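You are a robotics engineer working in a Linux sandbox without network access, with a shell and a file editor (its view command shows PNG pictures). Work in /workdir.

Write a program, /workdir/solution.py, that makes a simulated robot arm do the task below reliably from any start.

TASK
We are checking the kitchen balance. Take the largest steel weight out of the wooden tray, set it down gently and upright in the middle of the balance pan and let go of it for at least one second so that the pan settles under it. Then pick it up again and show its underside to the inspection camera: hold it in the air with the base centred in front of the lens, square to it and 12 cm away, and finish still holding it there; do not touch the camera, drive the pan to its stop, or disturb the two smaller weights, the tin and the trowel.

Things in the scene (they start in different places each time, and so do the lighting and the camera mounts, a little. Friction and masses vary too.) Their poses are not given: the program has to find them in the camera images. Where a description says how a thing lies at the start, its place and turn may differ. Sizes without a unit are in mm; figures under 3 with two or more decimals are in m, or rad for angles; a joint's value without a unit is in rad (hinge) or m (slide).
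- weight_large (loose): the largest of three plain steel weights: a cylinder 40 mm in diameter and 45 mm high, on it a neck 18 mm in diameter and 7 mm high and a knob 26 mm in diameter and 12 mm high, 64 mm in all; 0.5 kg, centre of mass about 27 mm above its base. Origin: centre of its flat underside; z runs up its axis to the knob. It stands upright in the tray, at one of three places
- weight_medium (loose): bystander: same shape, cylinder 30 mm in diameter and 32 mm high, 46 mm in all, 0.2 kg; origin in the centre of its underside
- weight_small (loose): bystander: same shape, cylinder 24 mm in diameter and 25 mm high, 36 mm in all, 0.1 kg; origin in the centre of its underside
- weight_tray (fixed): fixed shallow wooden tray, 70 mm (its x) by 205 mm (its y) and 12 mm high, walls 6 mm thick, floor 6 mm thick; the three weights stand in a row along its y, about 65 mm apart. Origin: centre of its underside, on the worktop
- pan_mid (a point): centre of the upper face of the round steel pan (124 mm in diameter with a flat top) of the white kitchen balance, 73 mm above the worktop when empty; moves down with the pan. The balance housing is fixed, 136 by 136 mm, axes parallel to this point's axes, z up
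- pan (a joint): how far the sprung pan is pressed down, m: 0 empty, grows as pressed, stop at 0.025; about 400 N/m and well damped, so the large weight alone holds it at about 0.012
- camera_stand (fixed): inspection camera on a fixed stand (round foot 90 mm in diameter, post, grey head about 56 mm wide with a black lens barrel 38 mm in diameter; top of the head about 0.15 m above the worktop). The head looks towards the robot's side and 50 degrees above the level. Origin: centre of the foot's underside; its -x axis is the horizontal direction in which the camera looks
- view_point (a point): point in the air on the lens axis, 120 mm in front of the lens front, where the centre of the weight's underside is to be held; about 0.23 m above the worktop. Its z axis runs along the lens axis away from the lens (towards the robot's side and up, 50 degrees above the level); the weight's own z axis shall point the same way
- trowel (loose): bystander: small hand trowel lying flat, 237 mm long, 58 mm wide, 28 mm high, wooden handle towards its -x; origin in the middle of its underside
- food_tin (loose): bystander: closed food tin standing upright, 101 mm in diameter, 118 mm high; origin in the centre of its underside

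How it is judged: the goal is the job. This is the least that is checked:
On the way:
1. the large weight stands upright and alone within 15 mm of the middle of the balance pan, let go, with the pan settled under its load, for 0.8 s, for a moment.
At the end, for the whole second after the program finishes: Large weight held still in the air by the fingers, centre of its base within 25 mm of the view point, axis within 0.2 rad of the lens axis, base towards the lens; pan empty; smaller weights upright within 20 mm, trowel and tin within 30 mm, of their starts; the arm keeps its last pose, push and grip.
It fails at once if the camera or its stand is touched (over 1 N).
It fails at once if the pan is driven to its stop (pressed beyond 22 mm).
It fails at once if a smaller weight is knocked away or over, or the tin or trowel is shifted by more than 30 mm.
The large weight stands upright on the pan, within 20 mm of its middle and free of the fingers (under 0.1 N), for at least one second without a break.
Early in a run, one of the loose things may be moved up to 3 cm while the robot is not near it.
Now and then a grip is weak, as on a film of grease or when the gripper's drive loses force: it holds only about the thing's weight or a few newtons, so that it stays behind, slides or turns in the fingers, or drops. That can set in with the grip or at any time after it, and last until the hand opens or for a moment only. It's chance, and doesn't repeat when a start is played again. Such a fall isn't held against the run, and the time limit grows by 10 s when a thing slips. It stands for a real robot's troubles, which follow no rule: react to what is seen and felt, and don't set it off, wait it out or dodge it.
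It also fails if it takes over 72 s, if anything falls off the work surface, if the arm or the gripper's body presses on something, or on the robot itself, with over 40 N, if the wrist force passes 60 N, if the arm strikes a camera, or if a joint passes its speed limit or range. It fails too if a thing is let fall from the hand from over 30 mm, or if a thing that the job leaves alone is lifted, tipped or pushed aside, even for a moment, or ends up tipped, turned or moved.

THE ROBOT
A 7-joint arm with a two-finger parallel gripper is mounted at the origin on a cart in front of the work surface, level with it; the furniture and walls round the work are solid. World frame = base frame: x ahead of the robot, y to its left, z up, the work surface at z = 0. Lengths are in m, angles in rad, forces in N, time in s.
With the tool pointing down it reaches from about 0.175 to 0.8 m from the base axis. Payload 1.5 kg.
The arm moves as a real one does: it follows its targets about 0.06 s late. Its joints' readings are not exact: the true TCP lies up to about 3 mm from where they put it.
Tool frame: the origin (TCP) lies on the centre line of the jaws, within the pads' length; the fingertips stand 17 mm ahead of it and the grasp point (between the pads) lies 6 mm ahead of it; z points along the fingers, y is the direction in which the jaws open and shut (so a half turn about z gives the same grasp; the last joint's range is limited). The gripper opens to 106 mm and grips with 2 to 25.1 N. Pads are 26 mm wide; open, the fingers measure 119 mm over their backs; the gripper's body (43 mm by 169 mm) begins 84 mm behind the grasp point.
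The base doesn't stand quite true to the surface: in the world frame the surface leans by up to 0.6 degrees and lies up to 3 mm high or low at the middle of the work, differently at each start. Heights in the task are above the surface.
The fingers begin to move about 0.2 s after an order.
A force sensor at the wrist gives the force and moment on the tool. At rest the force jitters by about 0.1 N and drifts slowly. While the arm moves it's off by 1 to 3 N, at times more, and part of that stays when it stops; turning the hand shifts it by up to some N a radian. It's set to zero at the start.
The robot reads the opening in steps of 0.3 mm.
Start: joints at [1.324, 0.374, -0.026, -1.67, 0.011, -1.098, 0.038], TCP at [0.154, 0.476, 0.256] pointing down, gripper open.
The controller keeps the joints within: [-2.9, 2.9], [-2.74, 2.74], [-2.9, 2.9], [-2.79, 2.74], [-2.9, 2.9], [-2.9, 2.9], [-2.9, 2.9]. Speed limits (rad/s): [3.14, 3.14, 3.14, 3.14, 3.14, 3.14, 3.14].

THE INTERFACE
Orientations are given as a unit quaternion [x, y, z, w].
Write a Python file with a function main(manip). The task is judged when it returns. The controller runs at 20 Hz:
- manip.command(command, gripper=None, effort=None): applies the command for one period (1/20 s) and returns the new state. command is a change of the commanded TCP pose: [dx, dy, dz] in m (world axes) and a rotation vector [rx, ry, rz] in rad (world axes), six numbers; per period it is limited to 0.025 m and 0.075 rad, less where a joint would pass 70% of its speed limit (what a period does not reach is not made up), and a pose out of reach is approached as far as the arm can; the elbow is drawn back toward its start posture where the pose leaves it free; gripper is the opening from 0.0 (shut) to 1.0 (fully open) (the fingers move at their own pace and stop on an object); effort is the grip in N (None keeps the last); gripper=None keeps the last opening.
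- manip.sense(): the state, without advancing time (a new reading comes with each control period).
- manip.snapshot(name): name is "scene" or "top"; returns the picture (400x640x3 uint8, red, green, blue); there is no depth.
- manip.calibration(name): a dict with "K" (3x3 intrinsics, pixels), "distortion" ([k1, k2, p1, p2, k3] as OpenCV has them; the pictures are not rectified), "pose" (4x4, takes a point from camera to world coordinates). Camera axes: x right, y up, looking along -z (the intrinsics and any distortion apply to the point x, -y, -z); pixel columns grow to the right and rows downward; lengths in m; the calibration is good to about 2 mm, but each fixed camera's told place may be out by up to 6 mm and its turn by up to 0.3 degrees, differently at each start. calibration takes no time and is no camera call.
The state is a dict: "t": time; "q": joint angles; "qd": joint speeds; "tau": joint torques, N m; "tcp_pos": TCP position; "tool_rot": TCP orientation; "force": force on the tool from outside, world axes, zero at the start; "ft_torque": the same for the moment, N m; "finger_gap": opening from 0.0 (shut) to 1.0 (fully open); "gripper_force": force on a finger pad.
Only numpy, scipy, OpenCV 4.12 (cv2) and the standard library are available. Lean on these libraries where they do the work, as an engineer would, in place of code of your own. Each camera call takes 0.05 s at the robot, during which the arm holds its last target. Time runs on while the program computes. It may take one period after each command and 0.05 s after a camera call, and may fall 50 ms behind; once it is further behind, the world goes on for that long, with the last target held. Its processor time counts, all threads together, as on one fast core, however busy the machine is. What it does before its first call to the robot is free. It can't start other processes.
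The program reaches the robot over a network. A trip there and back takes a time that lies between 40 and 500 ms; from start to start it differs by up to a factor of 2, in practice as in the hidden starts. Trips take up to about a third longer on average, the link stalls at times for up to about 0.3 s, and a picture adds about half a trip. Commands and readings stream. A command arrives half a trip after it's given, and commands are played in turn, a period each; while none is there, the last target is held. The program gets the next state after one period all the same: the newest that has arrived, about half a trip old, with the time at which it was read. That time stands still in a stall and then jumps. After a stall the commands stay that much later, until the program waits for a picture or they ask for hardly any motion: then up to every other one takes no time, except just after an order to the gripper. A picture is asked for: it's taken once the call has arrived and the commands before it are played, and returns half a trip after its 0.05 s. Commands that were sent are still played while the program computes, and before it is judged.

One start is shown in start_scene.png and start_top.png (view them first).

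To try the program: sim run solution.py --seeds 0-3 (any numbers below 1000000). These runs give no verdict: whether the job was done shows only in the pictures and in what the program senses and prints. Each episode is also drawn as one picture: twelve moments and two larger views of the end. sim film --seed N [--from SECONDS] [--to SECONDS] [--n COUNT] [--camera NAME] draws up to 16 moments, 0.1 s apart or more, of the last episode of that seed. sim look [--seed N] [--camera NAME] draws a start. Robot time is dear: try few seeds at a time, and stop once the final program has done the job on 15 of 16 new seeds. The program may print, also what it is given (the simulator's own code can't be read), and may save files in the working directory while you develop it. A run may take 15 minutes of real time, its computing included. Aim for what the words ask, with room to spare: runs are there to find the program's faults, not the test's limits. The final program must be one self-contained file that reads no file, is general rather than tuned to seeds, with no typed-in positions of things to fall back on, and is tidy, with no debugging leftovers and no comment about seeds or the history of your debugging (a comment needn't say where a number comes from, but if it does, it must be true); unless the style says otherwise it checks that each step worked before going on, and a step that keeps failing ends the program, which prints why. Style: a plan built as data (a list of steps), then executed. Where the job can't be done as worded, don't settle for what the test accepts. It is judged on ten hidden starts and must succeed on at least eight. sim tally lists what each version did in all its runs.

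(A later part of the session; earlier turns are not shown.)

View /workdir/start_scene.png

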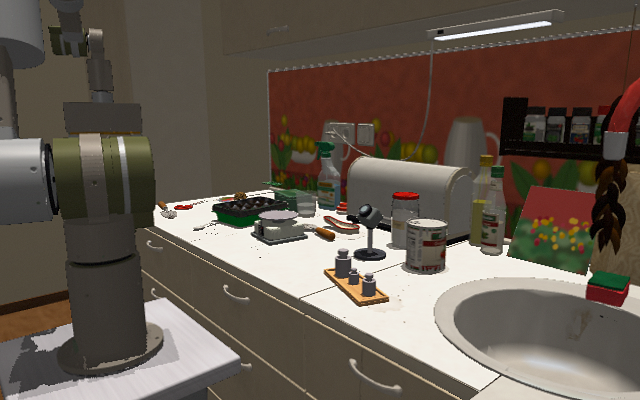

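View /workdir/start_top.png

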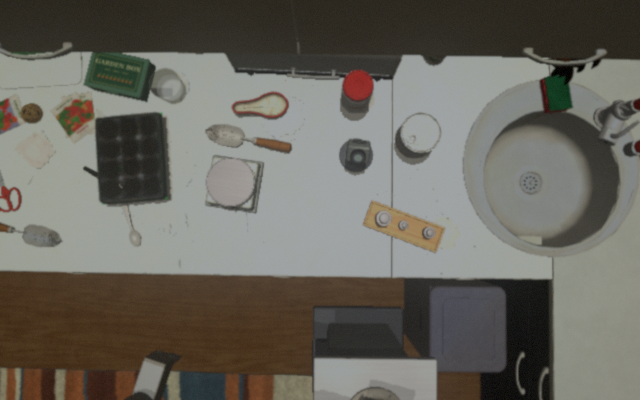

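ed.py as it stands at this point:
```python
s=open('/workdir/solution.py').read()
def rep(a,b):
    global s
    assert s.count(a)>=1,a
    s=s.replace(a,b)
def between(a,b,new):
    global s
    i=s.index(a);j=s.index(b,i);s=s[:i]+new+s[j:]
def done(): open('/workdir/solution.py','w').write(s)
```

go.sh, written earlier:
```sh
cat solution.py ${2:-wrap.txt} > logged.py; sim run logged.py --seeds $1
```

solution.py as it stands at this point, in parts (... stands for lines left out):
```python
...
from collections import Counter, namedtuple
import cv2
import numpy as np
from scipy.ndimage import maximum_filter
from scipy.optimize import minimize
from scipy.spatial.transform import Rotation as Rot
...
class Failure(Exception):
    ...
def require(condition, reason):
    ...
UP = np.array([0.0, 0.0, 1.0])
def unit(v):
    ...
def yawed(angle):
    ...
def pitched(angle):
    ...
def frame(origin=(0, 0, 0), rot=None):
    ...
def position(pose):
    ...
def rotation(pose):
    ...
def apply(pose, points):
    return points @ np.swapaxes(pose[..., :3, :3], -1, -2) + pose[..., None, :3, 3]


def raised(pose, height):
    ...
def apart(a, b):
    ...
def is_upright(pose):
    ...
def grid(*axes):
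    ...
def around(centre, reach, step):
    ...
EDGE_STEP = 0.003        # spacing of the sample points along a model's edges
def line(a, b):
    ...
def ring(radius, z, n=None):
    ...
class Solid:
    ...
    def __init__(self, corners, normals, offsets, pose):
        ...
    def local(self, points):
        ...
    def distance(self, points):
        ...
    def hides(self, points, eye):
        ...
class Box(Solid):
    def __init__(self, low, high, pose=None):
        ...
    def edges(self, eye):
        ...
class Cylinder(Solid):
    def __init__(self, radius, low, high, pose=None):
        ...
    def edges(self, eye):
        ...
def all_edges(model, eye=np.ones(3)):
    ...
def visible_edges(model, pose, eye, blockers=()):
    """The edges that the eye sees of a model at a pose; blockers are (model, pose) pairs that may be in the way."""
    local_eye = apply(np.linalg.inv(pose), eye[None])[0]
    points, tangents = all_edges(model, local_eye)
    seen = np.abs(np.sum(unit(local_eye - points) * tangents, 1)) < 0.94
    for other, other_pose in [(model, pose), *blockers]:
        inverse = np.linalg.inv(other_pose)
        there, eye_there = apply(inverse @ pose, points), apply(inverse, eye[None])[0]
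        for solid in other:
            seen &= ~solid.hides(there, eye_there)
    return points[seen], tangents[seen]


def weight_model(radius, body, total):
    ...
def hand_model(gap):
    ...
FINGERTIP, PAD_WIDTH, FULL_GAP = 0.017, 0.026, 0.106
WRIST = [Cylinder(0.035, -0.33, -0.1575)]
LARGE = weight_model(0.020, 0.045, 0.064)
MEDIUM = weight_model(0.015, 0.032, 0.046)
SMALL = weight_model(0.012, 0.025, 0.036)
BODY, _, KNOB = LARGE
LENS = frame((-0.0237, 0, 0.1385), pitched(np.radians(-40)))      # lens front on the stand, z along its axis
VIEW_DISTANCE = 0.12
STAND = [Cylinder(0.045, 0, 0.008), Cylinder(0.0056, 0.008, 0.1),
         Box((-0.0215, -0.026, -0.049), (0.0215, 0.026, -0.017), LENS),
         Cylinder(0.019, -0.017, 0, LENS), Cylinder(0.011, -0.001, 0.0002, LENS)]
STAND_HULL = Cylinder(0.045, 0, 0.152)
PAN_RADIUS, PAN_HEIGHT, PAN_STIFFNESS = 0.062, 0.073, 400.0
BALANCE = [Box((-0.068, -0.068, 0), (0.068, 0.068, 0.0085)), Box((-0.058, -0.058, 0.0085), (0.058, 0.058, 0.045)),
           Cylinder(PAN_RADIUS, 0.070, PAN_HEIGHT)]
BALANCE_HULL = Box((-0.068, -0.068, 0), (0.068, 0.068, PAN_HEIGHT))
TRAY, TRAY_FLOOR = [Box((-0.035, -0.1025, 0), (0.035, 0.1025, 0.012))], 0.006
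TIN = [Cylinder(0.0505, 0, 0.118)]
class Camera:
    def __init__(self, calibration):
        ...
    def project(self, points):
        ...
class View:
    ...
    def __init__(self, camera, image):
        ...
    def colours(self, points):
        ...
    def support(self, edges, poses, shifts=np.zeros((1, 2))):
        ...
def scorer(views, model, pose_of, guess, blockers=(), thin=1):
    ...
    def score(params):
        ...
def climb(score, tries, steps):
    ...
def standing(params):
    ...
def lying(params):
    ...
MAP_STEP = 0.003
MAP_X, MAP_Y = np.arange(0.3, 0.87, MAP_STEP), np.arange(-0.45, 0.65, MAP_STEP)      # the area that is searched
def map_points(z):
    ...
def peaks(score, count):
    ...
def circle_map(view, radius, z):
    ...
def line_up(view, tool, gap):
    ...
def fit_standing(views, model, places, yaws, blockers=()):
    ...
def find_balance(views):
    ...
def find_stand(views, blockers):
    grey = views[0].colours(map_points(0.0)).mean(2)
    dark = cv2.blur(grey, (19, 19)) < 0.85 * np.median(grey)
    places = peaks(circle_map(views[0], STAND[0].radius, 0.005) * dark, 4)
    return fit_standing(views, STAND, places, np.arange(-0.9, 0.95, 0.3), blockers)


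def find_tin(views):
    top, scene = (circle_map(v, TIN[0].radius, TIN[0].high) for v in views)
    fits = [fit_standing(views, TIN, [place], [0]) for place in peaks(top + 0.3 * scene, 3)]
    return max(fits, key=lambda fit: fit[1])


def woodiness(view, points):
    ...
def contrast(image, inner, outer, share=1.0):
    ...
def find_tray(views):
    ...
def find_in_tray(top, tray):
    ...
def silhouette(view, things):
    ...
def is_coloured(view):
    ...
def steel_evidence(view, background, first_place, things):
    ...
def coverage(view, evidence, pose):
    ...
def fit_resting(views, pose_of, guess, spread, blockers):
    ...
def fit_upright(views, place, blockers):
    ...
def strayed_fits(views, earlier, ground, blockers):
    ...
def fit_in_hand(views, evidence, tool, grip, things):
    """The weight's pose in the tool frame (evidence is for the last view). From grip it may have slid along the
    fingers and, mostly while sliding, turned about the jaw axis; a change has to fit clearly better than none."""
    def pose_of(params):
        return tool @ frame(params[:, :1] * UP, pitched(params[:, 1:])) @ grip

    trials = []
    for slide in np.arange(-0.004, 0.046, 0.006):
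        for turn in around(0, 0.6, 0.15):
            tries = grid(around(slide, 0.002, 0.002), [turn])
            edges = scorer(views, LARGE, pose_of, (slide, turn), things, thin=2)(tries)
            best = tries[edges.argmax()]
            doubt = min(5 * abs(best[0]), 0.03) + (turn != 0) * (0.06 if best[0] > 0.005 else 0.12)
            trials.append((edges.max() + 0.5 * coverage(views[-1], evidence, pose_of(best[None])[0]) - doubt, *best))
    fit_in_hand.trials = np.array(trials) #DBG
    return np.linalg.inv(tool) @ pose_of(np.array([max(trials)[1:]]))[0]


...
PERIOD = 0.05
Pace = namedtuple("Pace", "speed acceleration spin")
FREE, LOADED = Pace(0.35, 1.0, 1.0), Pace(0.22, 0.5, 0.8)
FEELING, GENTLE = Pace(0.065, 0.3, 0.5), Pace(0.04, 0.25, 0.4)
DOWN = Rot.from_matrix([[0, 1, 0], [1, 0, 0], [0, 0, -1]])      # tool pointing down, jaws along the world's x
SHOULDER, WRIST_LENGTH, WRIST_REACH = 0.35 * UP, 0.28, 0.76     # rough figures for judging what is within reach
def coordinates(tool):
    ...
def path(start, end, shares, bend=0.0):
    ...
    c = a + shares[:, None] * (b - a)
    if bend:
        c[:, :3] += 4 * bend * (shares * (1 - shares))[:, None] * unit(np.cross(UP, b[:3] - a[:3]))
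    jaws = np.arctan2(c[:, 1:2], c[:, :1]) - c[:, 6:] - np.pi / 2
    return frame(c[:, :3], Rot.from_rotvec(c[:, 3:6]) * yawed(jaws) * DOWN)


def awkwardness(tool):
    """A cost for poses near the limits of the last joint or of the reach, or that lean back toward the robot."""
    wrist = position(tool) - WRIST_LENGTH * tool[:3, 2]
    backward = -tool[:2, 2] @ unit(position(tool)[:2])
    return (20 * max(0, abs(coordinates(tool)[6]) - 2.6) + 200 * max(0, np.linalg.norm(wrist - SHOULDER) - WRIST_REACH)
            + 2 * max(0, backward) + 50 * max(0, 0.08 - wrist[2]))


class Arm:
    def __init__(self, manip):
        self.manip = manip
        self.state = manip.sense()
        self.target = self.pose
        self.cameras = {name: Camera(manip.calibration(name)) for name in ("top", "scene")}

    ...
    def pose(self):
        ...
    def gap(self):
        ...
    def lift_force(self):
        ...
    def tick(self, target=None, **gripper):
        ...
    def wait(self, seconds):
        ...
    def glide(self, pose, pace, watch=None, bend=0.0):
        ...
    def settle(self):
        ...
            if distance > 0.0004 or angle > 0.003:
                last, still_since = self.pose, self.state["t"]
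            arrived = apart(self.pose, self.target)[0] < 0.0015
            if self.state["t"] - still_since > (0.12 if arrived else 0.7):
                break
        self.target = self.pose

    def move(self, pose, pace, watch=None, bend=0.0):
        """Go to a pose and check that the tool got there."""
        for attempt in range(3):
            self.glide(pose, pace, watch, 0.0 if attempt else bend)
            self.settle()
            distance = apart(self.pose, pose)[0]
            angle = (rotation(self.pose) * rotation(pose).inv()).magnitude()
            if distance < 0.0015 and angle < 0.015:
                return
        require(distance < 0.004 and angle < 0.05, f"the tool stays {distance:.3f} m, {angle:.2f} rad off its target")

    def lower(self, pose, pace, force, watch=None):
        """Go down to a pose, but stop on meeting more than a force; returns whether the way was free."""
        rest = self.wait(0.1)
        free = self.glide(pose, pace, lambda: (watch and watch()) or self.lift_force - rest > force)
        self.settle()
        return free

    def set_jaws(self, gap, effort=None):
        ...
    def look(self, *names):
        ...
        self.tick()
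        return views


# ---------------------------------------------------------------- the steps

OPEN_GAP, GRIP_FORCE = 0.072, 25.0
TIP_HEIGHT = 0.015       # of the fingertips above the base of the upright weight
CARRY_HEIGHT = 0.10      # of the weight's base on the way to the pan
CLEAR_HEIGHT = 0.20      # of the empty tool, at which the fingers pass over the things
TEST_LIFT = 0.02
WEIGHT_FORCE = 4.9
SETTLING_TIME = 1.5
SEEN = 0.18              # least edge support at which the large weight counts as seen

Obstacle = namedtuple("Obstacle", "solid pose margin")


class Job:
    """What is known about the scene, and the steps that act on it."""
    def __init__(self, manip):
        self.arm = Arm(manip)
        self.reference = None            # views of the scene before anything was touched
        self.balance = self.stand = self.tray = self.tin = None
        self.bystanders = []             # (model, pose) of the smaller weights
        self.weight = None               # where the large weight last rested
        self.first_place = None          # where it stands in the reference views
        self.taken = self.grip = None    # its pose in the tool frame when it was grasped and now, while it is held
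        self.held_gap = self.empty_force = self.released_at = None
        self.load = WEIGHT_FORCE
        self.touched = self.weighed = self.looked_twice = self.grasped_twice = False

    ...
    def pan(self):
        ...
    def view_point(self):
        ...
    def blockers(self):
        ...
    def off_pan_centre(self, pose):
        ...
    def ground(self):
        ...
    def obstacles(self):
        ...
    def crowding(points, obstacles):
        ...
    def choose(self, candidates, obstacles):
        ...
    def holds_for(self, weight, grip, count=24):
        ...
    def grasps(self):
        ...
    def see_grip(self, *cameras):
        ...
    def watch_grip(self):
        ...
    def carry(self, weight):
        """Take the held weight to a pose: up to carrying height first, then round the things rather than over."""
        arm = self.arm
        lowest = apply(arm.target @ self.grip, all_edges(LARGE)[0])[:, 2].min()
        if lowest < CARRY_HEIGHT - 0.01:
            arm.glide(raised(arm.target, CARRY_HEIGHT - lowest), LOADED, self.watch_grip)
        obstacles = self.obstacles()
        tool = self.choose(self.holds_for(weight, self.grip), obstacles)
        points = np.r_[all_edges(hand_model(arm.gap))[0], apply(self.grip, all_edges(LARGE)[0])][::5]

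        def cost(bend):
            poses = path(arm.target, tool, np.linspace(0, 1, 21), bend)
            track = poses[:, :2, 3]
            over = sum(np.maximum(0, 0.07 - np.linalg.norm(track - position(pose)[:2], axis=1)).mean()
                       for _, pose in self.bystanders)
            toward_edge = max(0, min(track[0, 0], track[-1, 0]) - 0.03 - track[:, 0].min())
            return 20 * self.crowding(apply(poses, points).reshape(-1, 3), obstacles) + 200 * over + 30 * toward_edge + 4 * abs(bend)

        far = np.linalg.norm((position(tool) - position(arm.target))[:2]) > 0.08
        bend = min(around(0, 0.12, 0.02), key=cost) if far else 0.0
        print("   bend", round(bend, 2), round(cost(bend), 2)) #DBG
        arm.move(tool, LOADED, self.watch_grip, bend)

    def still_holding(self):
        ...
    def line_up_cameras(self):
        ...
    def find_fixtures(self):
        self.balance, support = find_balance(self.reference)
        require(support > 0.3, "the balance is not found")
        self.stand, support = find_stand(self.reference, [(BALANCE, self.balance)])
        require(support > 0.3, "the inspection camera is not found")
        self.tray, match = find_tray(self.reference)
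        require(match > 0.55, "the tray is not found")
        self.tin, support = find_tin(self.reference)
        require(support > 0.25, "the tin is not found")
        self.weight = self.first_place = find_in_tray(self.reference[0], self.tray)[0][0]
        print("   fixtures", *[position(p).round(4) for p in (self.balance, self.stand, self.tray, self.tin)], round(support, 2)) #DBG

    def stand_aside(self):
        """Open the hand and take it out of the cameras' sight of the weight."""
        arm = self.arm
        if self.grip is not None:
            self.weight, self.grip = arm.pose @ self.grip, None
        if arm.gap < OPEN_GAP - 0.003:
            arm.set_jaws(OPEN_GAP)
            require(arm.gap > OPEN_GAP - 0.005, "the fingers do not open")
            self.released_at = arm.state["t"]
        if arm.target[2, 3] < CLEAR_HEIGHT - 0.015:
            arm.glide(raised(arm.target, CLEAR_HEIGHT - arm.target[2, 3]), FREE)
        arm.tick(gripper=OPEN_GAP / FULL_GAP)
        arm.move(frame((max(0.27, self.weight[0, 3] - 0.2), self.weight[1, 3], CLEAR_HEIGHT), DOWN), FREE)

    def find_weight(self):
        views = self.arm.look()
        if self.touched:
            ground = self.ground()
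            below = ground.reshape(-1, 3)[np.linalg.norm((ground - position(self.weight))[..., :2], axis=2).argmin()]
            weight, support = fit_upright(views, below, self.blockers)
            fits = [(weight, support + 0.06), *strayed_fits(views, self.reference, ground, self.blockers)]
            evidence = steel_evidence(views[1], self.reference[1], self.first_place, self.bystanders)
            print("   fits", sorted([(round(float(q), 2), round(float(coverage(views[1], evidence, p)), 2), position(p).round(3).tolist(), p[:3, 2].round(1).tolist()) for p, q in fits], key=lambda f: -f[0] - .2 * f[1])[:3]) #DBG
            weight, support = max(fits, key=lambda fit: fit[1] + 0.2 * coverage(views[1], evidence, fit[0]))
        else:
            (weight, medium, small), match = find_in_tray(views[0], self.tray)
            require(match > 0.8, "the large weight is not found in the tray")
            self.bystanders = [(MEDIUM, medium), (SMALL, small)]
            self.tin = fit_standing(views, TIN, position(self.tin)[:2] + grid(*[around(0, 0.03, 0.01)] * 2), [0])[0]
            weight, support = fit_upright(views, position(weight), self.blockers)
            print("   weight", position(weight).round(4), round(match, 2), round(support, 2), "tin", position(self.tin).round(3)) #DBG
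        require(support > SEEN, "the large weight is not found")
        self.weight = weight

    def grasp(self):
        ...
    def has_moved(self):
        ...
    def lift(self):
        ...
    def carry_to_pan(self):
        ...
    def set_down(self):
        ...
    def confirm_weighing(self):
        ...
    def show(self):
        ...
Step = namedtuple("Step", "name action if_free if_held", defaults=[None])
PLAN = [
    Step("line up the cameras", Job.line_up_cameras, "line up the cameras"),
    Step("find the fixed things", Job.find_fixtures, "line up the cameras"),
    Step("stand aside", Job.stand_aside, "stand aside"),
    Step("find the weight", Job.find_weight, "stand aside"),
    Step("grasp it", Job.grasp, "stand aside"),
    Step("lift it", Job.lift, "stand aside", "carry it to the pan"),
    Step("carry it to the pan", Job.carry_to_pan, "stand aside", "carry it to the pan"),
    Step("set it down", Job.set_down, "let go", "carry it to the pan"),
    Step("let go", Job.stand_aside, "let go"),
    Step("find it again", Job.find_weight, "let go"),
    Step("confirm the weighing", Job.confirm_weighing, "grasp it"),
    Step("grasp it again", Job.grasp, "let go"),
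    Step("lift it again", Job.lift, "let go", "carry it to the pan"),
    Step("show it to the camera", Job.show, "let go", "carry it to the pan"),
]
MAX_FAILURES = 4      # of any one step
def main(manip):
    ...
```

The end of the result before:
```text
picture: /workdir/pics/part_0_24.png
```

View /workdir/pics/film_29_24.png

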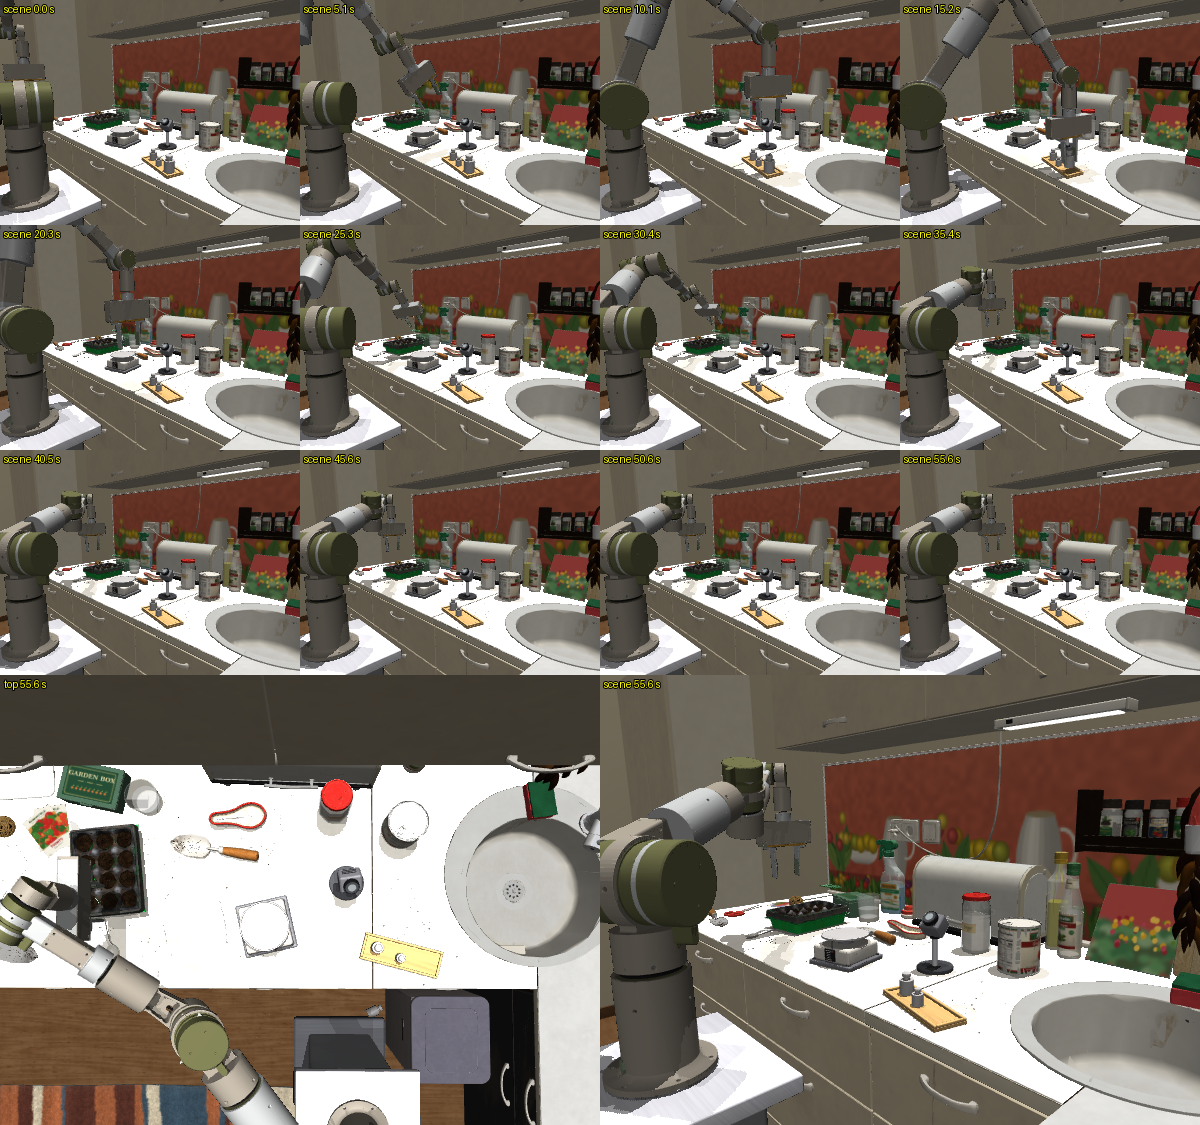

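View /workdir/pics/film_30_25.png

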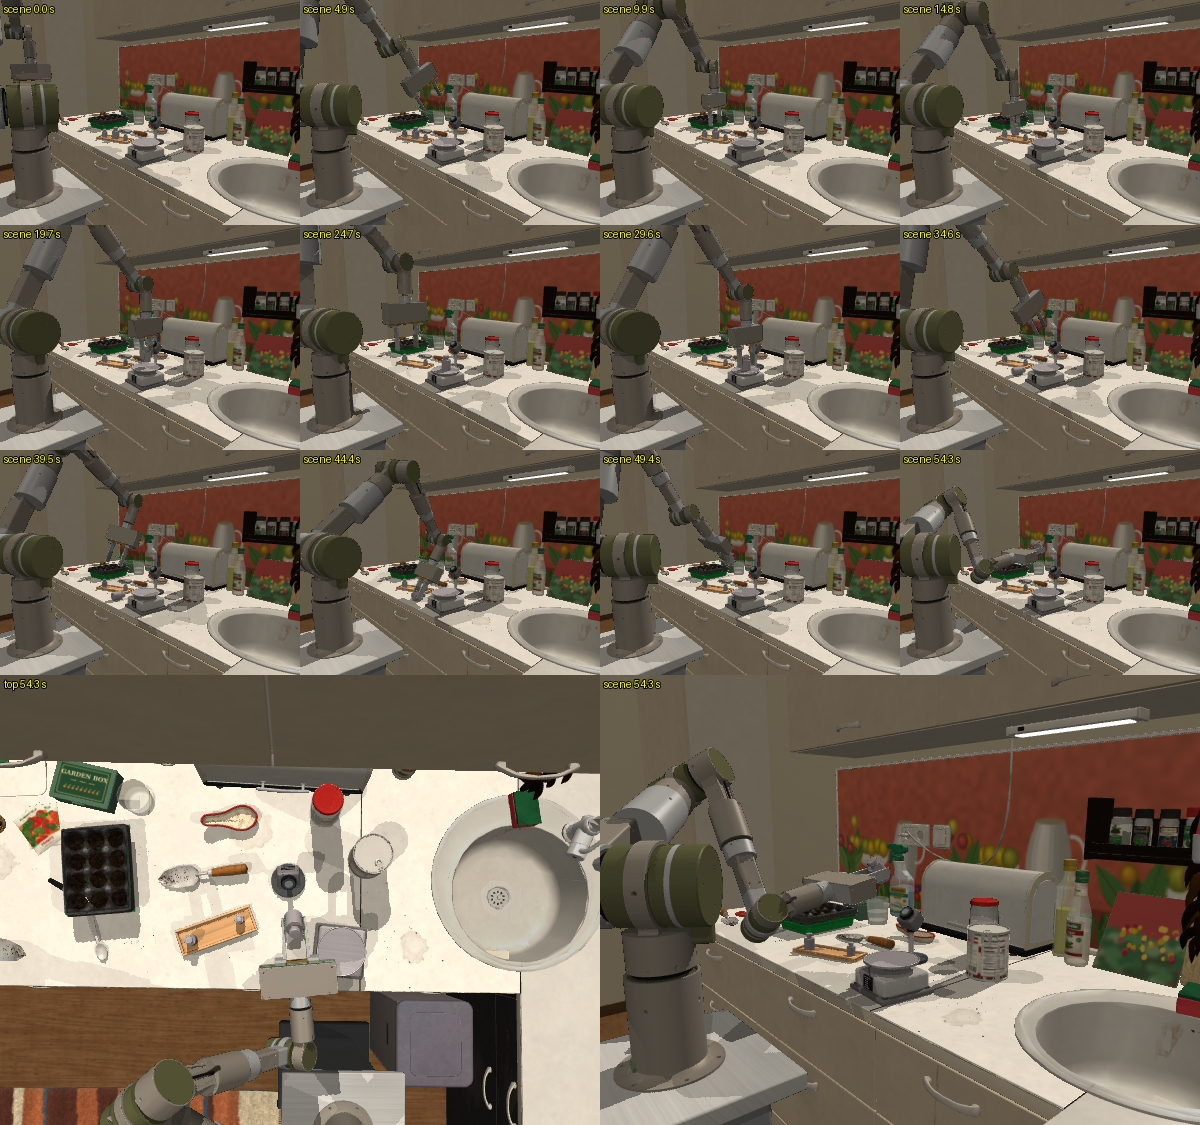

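```bash
cd /workdir; sim film --seed 24 --from 17.5 --to 19.1 --n 16 --camera scene; python3 - <<'E'
import pickle,numpy as np
np.set_printoptions(precision=3,suppress=True,linewidth=200)
d=pickle.load(open('data/r_6922.pkl','rb'))
for s,c,k in d['log']:
    if 17.4<s['t']<18.3: print(s['t'],s['tcp_pos'],s['force'],round(s['finger_gap']*106,1),round(s['gripper_force'],1))
d=pickle.load(open('data/r_79556.pkl','rb'))
print([(s['t'],round(s['gripper_force'],1),round(s['finger_gap']*106,1)) for s,c,k in d['log'] if 23.8<s['t']<31 and (abs(s['gripper_force']-25)>.3 or abs(s['finger_gap']*106-39.6)>.2)])
print(np.array([s['force'][2] for s,c,k in d['log'] if 25<s['t']<29]).round(1))
E
```

View /workdir/pics/part_0_24.png

```text
picture: /workdir/pics/part_1_24.png
17.425 [ 0.406 -0.124  0.13 ] [-1.252 -0.159 -6.454] 39.6 25.0
17.475 [ 0.404 -0.118  0.131] [-0.328 -0.284 -4.374] 39.6 25.0
17.525 [ 0.402 -0.112  0.131] [ 0.01   0.231 -5.46 ] 39.6 25.0
17.575 [ 0.4   -0.104  0.131] [-0.389 -0.603 -5.051] 39.6 25.0
17.625 [ 0.398 -0.097  0.131] [ 0.432  0.525 -5.434] 39.6 25.0
17.675 [ 0.396 -0.09   0.131] [-0.22  -0.228 -4.063] 39.9 2.0
17.725 [ 0.395 -0.082  0.131] [ 0.474 -0.244 -3.523] 39.9 2.0
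17.775 [ 0.393 -0.074  0.131] [ 0.208  0.269 -3.849] 39.9 2.0
17.825 [ 0.392 -0.066  0.132] [0.286 1.078 0.099] 24.0 0.0
17.875 [ 0.392 -0.058  0.132] [ 0.803 -1.125 -0.092] 8.5 0.0
17.925 [ 0.391 -0.049  0.132] [0.371 0.019 0.438] 3.0 0.0
17.9667 [ 0.39  -0.044  0.132] [0.083 2.782 0.151] 1.4 0.0
18.025 [ 0.391 -0.046  0.132] [ 0.082 -0.538  0.015] 0.3 0.0
18.075 [ 0.39  -0.048  0.132] [-1.16  -0.793 -0.341] 0.3 0.0
18.125 [ 0.39  -0.047  0.132] [-0.424  0.875  0.216] 0.3 0.0
18.175 [ 0.39  -0.047  0.132] [ 0.098 -0.127  0.021] 0.3 0.0
18.225 [ 0.389 -0.048  0.131] [-0.901  0.165 -0.652] 0.3 0.0
18.275 [ 0.39  -0.048  0.131] [ 0.403  0.178 -0.158] 0.3 0.0
[]
[-5.3 -5.2 -5.  -5.3 -5.2 -5.8 -6.2 -5.5 -5.4 -4.7 -5.6 -4.6 -4.7 -4.5 -5.4 -6.2 -5.2 -6.  -4.5 -4.6 -3.1 -2.9 -5.1 -5.9 -4.7 -5.1 -5.2 -4.8 -5.8 -5.5 -4.7 -5.4 -4.2 -5.4 -6.1 -6.1 -5.3 -5.6 -5.3
 -6.3 -6.1 -5.8 -5.4 -4.5 -6.  -5.8 -6.8 -7.2 -6.  -4.7 -4.8 -5.  -5.2 -5.8 -6.3 -6.  -5.8 -5.5 -6.  -5.8 -5.9 -5.2 -5.1 -5.1 -5.2 -5.2 -5.3 -5.5 -5.  -5.3 -5.3]
```

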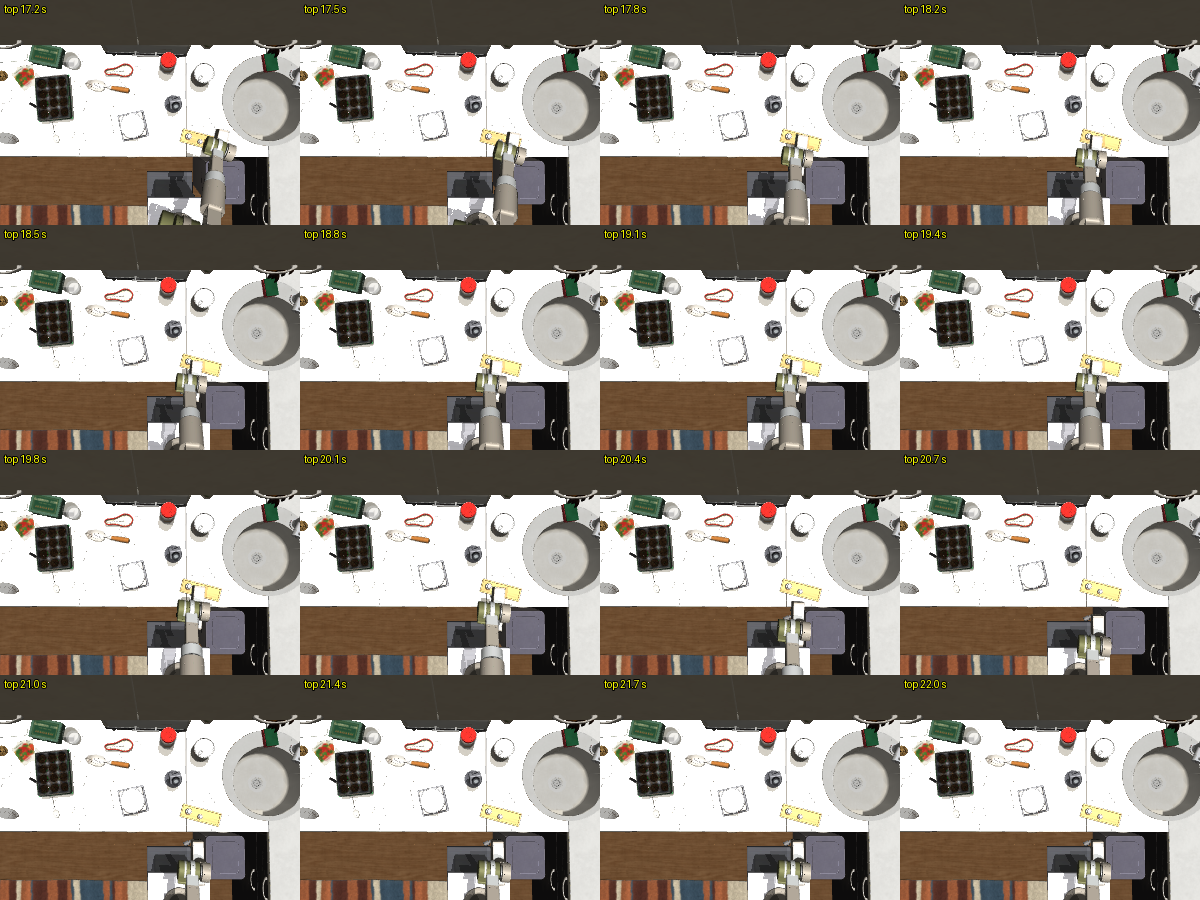

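```bash
cd /workdir; python3 - <<'E'
from ed import *
rep("TIP_HEIGHT = 0.015 ","TIP_HEIGHT = 0.013 ")
rep("np.arange(-0.004, 0.046, 0.006)","np.arange(-0.004, 0.052, 0.006)")
rep('''def find_tin(views):''','''def find_front_edge(top):
    """The x at which the pale worktop begins."""
    profile = np.median(top.colours(map_points(0.0))[..., 2], axis=1)
    return MAP_X[np.argmax(profile > 0.7 * np.median(profile))]


def find_tin(views):''')
rep("self.balance = self.stand = self.tray = self.tin = None","self.balance = self.stand = self.tray = self.tin = self.front_edge = None")
rep('''        self.weight = self.first_place''','''        self.front_edge = find_front_edge(self.reference[0])
        print("   edge", self.front_edge) #DBG
        self.weight = self.first_place''')
rep("        return points\n\n    def obstacles","        return points[MAP_X > self.front_edge]\n\n    def obstacles")
between("            over = sum(","        far = ",'''            over_weights = sum(np.maximum(0, 0.07 - np.linalg.norm(track - position(pose)[:2], axis=1)).mean()
                               for _, pose in self.bystanders)
            near_edge = np.maximum(0, self.front_edge + 0.1 - track[:, 0]).mean()
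            crowding = self.crowding(apply(poses, points).reshape(-1, 3), obstacles)
            return 20 * crowding + 200 * (over_weights + near_edge) + 4 * abs(bend)

''')
rep('''        """Take the held weight to a pose: up to carrying height first, then round the things rather than over."""''','''        """Take the held weight to a pose: up to carrying height first, then on a curve that keeps clear of the
        things and, in case it drops, away from the smaller weights and the worktop's edge."""''')
between("def awkwardness(","class Arm",'''def awkwardness(tool):
    """A cost for poses near the limits of the last joint or the reach, or leaning far or back toward the robot."""
    c = coordinates(tool)
    stretch = np.linalg.norm(position(tool) - WRIST_LENGTH * tool[:3, 2] - SHOULDER) - WRIST_REACH
    backward = -tool[:2, 2] @ unit(c[:2])
    excess = np.maximum(0, [abs(c[6]) - 2.6, stretch, np.linalg.norm(c[3:6]) - 0.8, backward])
    return excess @ [20, 200, 3, 2]


''')
rep('''        self.settle()
        return free''','''        if not free:
            self.tick(self.pose)      # the target runs ahead of the tool: take it back to where contact was felt
        self.settle()
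        return free''')
rep("    def move(self, pose, pace, watch=None, bend=0.0):","    def move(self, pose, pace, watch=None, bend=0.0, tolerance=0.0015):")
rep("if distance < 0.0015 and angle < 0.015:","if distance < tolerance and angle < 10 * tolerance:")
rep('''        require(distance < 0.004 and angle < 0.05, f"the tool stays {distance:.3f} m, {angle:.2f} rad off its target")''','''        require(distance < 3 * tolerance and angle < 30 * tolerance, "the tool does not reach its target")''')
rep("arm.move(frame((max(0.27, self.weight[0, 3] - 0.2), self.weight[1, 3], CLEAR_HEIGHT), DOWN), FREE)","arm.move(frame((self.front_edge - 0.07, self.weight[1, 3], CLEAR_HEIGHT), DOWN), FREE, tolerance=0.01)")
between("            weight, support = max(fits","        else:\n            (weight, medium",'''            fits = [(pose, support, coverage(views[1], evidence, pose)) for pose, support in fits]
            weight, support, cover = max(fits, key=lambda fit: fit[1] + 0.3 * fit[2])
            require(cover > 0.1, "the large weight is nowhere to be seen")
''')
rep("SEEN = 0.18","SEEN = 0.17")
done()
E
bash go.sh 30-37 | grep -v "shift\|line up\|fixed things\|stand aside\|let go\|confirm the w.*g$\|drawn"; python3 - <<'E'
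import glob,pickle,numpy as np,dev,cv2
I=[]
for f in sorted(glob.glob('data/r_*')):
    d=pickle.load(open(f,'rb'));T=[(im,s['t']) for n,im,s in d['shots'] if n=='top']
    a=T[0][0].astype(int)
    I.append(np.hstack([np.clip(128+2*(T[k][0].astype(int)-a),0,255).astype(np.uint8)[70:280,160:480] for k in(2,3)]))
dev.save('a.png',dev.grid(I,3))
E
```

View /workdir/a.png

```text
seed 30: ran (38.58 s, 3.12 s of it while the program computed)
  peaks (forces smoothed over 0.04 s; joint_speed as a share of its limit): {'wrist_N': 5.7, 'joint_speed': 0.29}
  printed:
    log 70443
       edge 0.36000000000000004
       fixtures [ 0.4962 -0.0404  0.0007] [ 0.6827  0.1813 -0.0009] [ 0.5751  0.2818 -0.0028] [ 0.7114 -0.137   0.0009] 0.58
    7.3 find the weight
       weight [0.6174 0.3273 0.0032] 0.96 0.33 tin [ 0.711 -0.137  0.001]
    7.6 grasp it
       below 0.26 0.26
       gap 0.0396 25.0 [ 0.62  0.33  0.03  0.    0.    0.   -0.4 ]
    13.2 lift it
       grip [0. 0.] 0.03
       load 4.69 25.0
    14.4 carry it to the pan
       bend 0.0 2.66
       grip [0. 0.] 0.03
    19.2 set it down
       down -0.0022 4.96
       down 0.0084 2.18
       down 0.014 0.01
    25.4 find it again
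       fits [(0.29, 0.29, [0.499, -0.04, 0.061], [0.0, 0.0, 1.0]), (0.23, 0.3, [0.495, -0.043, 0.062], [0.0, 0.0, 1.0]), (0.25, -0.15, [0.496, -0.029, 0.082], [0.1, 1.0, 0.0])]
       on pan [ 0.0025  0.0007 -0.013 ]
    26.4 grasp it again
       gap 0.0396 25.0 [ 0.5  -0.04  0.09  0.    0.    0.   -1.39]
    31.2 lift it again
       grip [0. 0.] 0.03
       load 5.0 25.0
    32.5 show it to the camera
       bend -0.08 0.92
       grip [0. 0.] 0.03
       grip [0. 0.] 0.03
       shown 0.0003 0.001 [ 1.12  0.65 -0.71 -1.8  -0.33 -0.36 -0.4 ] 25.0
    36.9 s: the weight has been weighed and is held in front of the lens.
seed 31: ran (38.72 s, 3.02 s of it while the program computed)
  peaks (forces smoothed over 0.04 s; joint_speed as a share of its limit): {'wrist_N': 5.61, 'joint_speed': 0.53}
  printed:
    log 76105
       edge 0.36000000000000004
       fixtures [4.629e-01 2.360e-01 4.000e-04] [ 0.714   0.1796 -0.0011] [ 5.81e-01 -4.24e-02 -5.00e-04] [ 7.533e-01 -6.310e-02  2.000e-04] 0.57
    7.9 find the weight
       weight [ 0.571  -0.1125  0.006 ] 0.96 0.39 tin [ 0.753 -0.063  0.   ]
    8.2 grasp it
       below 0.34 0.34
       gap 0.0396 25.0 [ 0.57 -0.11  0.04  0.    0.    0.   -1.63]
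    14.3 lift it
       grip [0.002 0.   ] 0.032
       load 5.13 25.0
    15.8 carry it to the pan
       bend 0.04 0.93
       grip [0.002 0.   ] 0.032
    20.2 set it down
       down -0.0017 5.14
       down 0.0089 2.14
       down 0.0143 0.13
    26.6 find it again
       fits [(0.46, 0.49, [0.463, 0.236, 0.06], [0.0, 0.0, 1.0]), (0.4, 0.49, [0.46, 0.232, 0.061], [0.0, 0.0, 1.0]), (0.37, 0.49, [0.464, 0.239, 0.059], [0.0, 0.0, 1.0])]
       on pan [-0.0002  0.0004 -0.0138]
    27.5 grasp it again
       gap 0.0396 25.0 [ 0.46  0.24  0.09  0.    0.    0.   -1.43]
    32.2 lift it again
       grip [0.004 0.   ] 0.026
       load 5.35 25.0
    33.6 show it to the camera
       bend 0.0 0.0
       grip [0. 0.] 0.03
       grip [0. 0.] 0.03
       shown 0.0042 0.001 [ 0.17  0.32  0.09 -1.97  0.2  -0.17 -1.86] 25.0
    37.0 s: the weight has been weighed and is held in front of the lens.
seed 32: ran (48.57 s, 4.03 s of it while the program computed)
  peaks (forces smoothed over 0.04 s; joint_speed as a share of its limit): {'wrist_N': 7.32, 'joint_speed': 0.38}
  printed:
    log 84787
       edge 0.36000000000000004
       fixtures [0.528  0.4377 0.0025] [6.074e-01 2.360e-01 5.000e-04] [ 0.4745 -0.0796  0.0009] [ 0.7157 -0.0689  0.    ] 0.55
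    7.9 find the weight
       weight [ 0.4565 -0.0207  0.0086] 0.99 0.4 tin [ 0.716 -0.069 -0.   ]
    8.3 grasp it
       below 0.31 0.31
       gap 0.0396 25.0 [ 0.46 -0.02  0.04  0.    0.    0.   -1.85]
    13.7 lift it
       grip [0. 0.] 0.03
       load 4.93 25.0
    14.9 carry it to the pan
       bend 0.0 0.08
       grip [0.0282 0.45  ] 0.055
       bend 0.0 0.0
       grip [0. 0.] 0.03
       bend 0.0 0.0
       grip [0.0282 0.45  ] 0.055
    24.6 s: 'carry it to the pan' failed: the weight keeps slipping
       stock 0.0396 4.97 25.0
    25.1 carry it to the pan
       bend 0.0 0.0
       grip [0.009 0.3  ] 0.0287
       bend 0.0 0.0
       grip [0.002 0.   ] 0.028
       bend 0.0 0.0
       grip [0.0282 0.45  ] 0.055
    32.1 s: 'carry it to the pan' failed: the weight keeps slipping
       stock 0.0396 4.87 25.0
    32.5 carry it to the pan
       bend 0.0 0.0
       grip [0.0095 0.3   ] 0.0267
       bend 0.0 0.0
       grip [0.002 0.   ] 0.028
       bend 0.0 0.0
       grip [0.0265 0.45  ] 0.053
    39.3 s: 'carry it to the pan' failed: the weight keeps slipping
       stock 0.0396 4.73 25.0
    39.7 carry it to the pan
       bend 0.0 0.0
       grip [0.0095 0.3   ] 0.0267
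       bend 0.0 0.0
       grip [0.002 0.   ] 0.028
       bend 0.0 0.0
       grip [0.0282 0.45  ] 0.055
    47.0 s: 'carry it to the pan' failed: the weight keeps slipping
    Giving up: 'carry it to the pan' has failed 4 times.
seed 33: ran (36.16 s, 2.95 s of it while the program computed)
  peaks (forces smoothed over 0.04 s; joint_speed as a share of its limit): {'wrist_N': 5.75, 'joint_speed': 0.27}
  printed:
    log 35066
       edge 0.36000000000000004
       fixtures [ 0.4985  0.3706 -0.0008] [ 0.7147  0.0401 -0.0036] [ 0.5933  0.0321 -0.0039] [ 0.7619 -0.0909 -0.0049] 0.53
    5.8 find the weight
       weight [0.5832 0.0916 0.0028] 0.99 0.3 tin [ 0.762 -0.091 -0.005]
    6.2 grasp it
       below 0.28 0.28
       gap 0.0396 25.0 [ 0.58  0.09  0.03  0.    0.    0.   -1.84]
    11.8 lift it
       grip [0.004 0.   ] 0.026
       load 4.83 25.0
    13.0 carry it to the pan
       bend 0.0 0.02
       grip [0.004 0.   ] 0.026
    17.1 set it down
       down -0.0016 4.7
       down 0.0086 0.26
    22.7 find it again
       fits [(0.37, 0.33, [0.496, 0.371, 0.06], [0.0, 0.0, 1.0]), (0.31, 0.34, [0.496, 0.368, 0.06], [0.0, 0.0, 1.0]), (0.28, 0.34, [0.498, 0.373, 0.059], [0.0, 0.0, 1.0])]
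       on pan [-0.0021 -0.     -0.0127]
    23.6 grasp it again
       gap 0.0396 25.0 [ 0.5   0.37  0.09  0.    0.    0.   -0.93]
    28.7 lift it again
       grip [0.004 0.   ] 0.026
       load 5.2 25.0
    30.1 show it to the camera
       bend 0.0 1.08
       grip [0. 0.] 0.03
       grip [0. 0.] 0.03
       shown 0.0041 0.001 [ 0.36  0.37 -0.26 -1.99 -0.09 -0.1  -1.32] 25.0
    34.5 s: the weight has been weighed and is held in front of the lens.
seed 34: ran (39.98 s, 3.08 s of it while the program computed)
  peaks (forces smoothed over 0.04 s; joint_speed as a share of its limit): {'wrist_N': 6.42, 'joint_speed': 0.38}
  printed:
    log 50970
       edge 0.36300000000000004
       fixtures [ 0.5822 -0.0493 -0.0017] [ 0.617   0.2261 -0.0056] [ 0.4737  0.3345 -0.0044] [ 0.76  -0.144 -0.006] 0.56
    7.9 find the weight
       weight [0.468  0.3396 0.001 ] 0.97 0.34 tin [ 0.76  -0.144 -0.006]
    8.2 grasp it
       below 0.31 0.31
       gap 0.0396 25.0 [ 0.47  0.34  0.03  0.    0.    0.   -1.05]
    13.4 lift it
       grip [0. 0.] 0.03
       load 4.9 25.0
    14.8 carry it to the pan
       bend 0.0 2.08
       grip [0.006 0.   ] 0.024
    19.6 set it down
       down -0.0021 4.91
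       down 0.0086 0.64
       down 0.0104 -0.16
    26.4 find it again
       fits [(0.44, 0.37, [0.583, -0.051, 0.058], [0.0, 0.0, 1.0]), (0.37, 0.38, [0.585, -0.049, 0.057], [0.0, 0.0, 1.0]), (0.36, 0.38, [0.58, -0.054, 0.058], [0.0, 0.0, 1.0])]
       on pan [ 0.0006 -0.0018 -0.0135]
    27.4 grasp it again
       gap 0.0396 25.0 [ 0.58 -0.05  0.09  0.    0.    0.   -1.83]
    32.4 lift it again
       grip [0.002 0.   ] 0.032
       load 5.25 25.0
    33.8 show it to the camera
       bend 0.0 0.02
       grip [0.002 0.   ] 0.032
       grip [0.002 0.   ] 0.032
       shown 0.0005 0.001 [ 1.12  0.43 -0.67 -2.05 -0.03 -0.08 -1.12] 25.0
    38.3 s: the weight has been weighed and is held in front of the lens.
seed 35: ran (38.35 s, 3.02 s of it while the program computed)
  peaks (forces smoothed over 0.04 s; joint_speed as a share of its limit): {'wrist_N': 5.75, 'joint_speed': 0.28}
  printed:
    log 83922
       edge 0.36000000000000004
       fixtures [ 0.5216  0.3605 -0.    ] [ 0.6778  0.0976 -0.0034] [ 0.5125  0.0448 -0.0025] [ 0.7021 -0.0916 -0.0037] 0.55
    7.5 find the weight
       weight [0.5101 0.0369 0.0036] 0.97 0.35 tin [ 0.702 -0.092 -0.004]
    7.8 grasp it
       below 0.32 0.33
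       gap 0.0396 25.0 [ 0.51  0.04  0.03  0.    0.    0.   -1.75]
    13.1 lift it
       grip [0.004 0.   ] 0.026
       load 5.12 25.0
    14.3 carry it to the pan
       bend -0.06 1.09
       grip [0.002 0.   ] 0.028
    18.9 set it down
       down -0.002 5.41
       down 0.0085 1.4
       down 0.0123 -0.07
    25.1 find it again
       fits [(0.33, 0.39, [0.519, 0.361, 0.061], [0.0, 0.0, 1.0]), (0.27, 0.41, [0.519, 0.362, 0.061], [0.0, 0.0, 1.0]), (0.24, 0.37, [0.519, 0.357, 0.062], [0.0, 0.0, 1.0])]
       on pan [-0.0023  0.001  -0.0119]
    25.9 grasp it again
       gap 0.0396 25.0 [ 0.52  0.36  0.09  0.    0.    0.   -1.29]
    30.8 lift it again
       grip [0.002 0.   ] 0.028
       load 5.15 25.0
    32.3 show it to the camera
       bend 0.02 0.1
       grip [0. 0.] 0.03
       grip [0. 0.] 0.03
       shown 0.0021 0.0 [-0.22  0.2   0.31 -2.09  0.54 -0.21 -2.32] 25.0
    36.6 s: the weight has been weighed and is held in front of the lens.
seed 36: ran (35.33 s, 2.96 s of it while the program computed)
  peaks (forces smoothed over 0.04 s; joint_speed as a share of its limit): {'wrist_N': 5.77, 'joint_speed': 0.39}
  printed:
    log 16314
       edge 0.36000000000000004
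       fixtures [0.451  0.0519 0.0043] [ 0.6201  0.0723 -0.0011] [0.4879 0.2766 0.0013] [ 0.7045 -0.0828 -0.0019] 0.56
    7.2 find the weight
       weight [0.4971 0.2767 0.0069] 0.98 0.38 tin [ 0.704 -0.083 -0.002]
    7.5 grasp it
       below 0.32 0.32
       gap 0.0396 25.0 [ 0.5   0.28  0.04  0.    0.    0.   -1.12]
    12.9 lift it
       grip [0.002 0.   ] 0.028
       load 5.19 25.0
    14.1 carry it to the pan
       bend 0.06 2.39
       grip [0.002 0.   ] 0.028
    17.9 set it down
       down -0.0017 5.07
       down 0.0091 1.29
       down 0.0124 0.05
    23.7 find it again
       fits [(0.47, 0.48, [0.452, 0.052, 0.062], [0.0, 0.0, 1.0]), (0.42, 0.48, [0.452, 0.052, 0.063], [0.0, 0.0, 1.0]), (0.37, 0.45, [0.447, 0.047, 0.064], [0.0, 0.0, 1.0])]
       on pan [ 0.0009 -0.0001 -0.0148]
    24.5 grasp it again
       gap 0.0396 25.0 [ 0.45  0.05  0.09  0.    0.    0.   -1.28]
    29.0 lift it again
       grip [0.004 0.   ] 0.026
       load 5.15 25.0
    30.4 show it to the camera
       bend 0.0 0.18
       grip [0. 0.] 0.03
       grip [0. 0.] 0.03
       shown 0.0042 0.0 [ 1.11  0.51 -0.84 -2.09 -0.18 -0.1  -0.77] 25.0
    33.6 s: the weight has been weighed and is held in front of the lens.
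seed 37: ran (36.98 s, 3.08 s of it while the program computed)
  peaks (forces smoothed over 0.04 s; joint_speed as a share of its limit): {'wrist_N': 5.61, 'joint_speed': 0.23}
  printed:
    log 79000
       edge 0.36000000000000004
       fixtures [ 0.4678  0.3691 -0.0033] [ 0.6756  0.121  -0.0018] [5.447e-01 3.920e-02 2.000e-04] [ 0.7033 -0.1019 -0.    ] 0.56
    7.5 find the weight
       weight [0.5552 0.1077 0.0057] 0.99 0.37 tin [ 0.703 -0.102 -0.   ]
    7.8 grasp it
       below 0.23 0.23
       gap 0.0396 25.0 [ 0.56  0.11  0.04  0.    0.    0.   -0.4 ]
    13.8 lift it
       grip [0.004 0.   ] 0.026
       load 4.87 25.0
    14.9 carry it to the pan
       bend 0.0 0.02
       grip [0.002 0.   ] 0.032
    18.6 set it down
       down -0.0017 4.87
       down 0.0087 1.86
       down 0.0137 -0.16
    24.7 find it again
       fits [(0.39, 0.28, [0.468, 0.369, 0.057], [0.0, 0.0, 1.0]), (0.34, 0.3, [0.466, 0.361, 0.059], [0.0, 0.0, 1.0]), (0.31, 0.27, [0.469, 0.37, 0.057], [0.0, 0.0, 1.0])]
       on pan [ 0.0003 -0.0001 -0.0126]
    25.5 grasp it again
       gap 0.0396 25.0 [ 0.47  0.37  0.09  0.    0.    0.   -0.54]
    30.2 lift it again
       grip [0.002 0.   ] 0.028
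       load 5.38 25.0
    31.5 show it to the camera
       bend 0.0 0.0
       grip [0.002 0.   ] 0.028
       grip [0. 0.] 0.03
       shown 0.002 0.001 [ 1.04  0.6  -0.67 -1.87 -0.51 -0.36 -0.21] 25.0
    35.3 s: the weight has been weighed and is held in front of the lens.
8 run
Traceback (most recent call last):
  File "<stdin>", line 6, in <module>
IndexError: list index out of range
```

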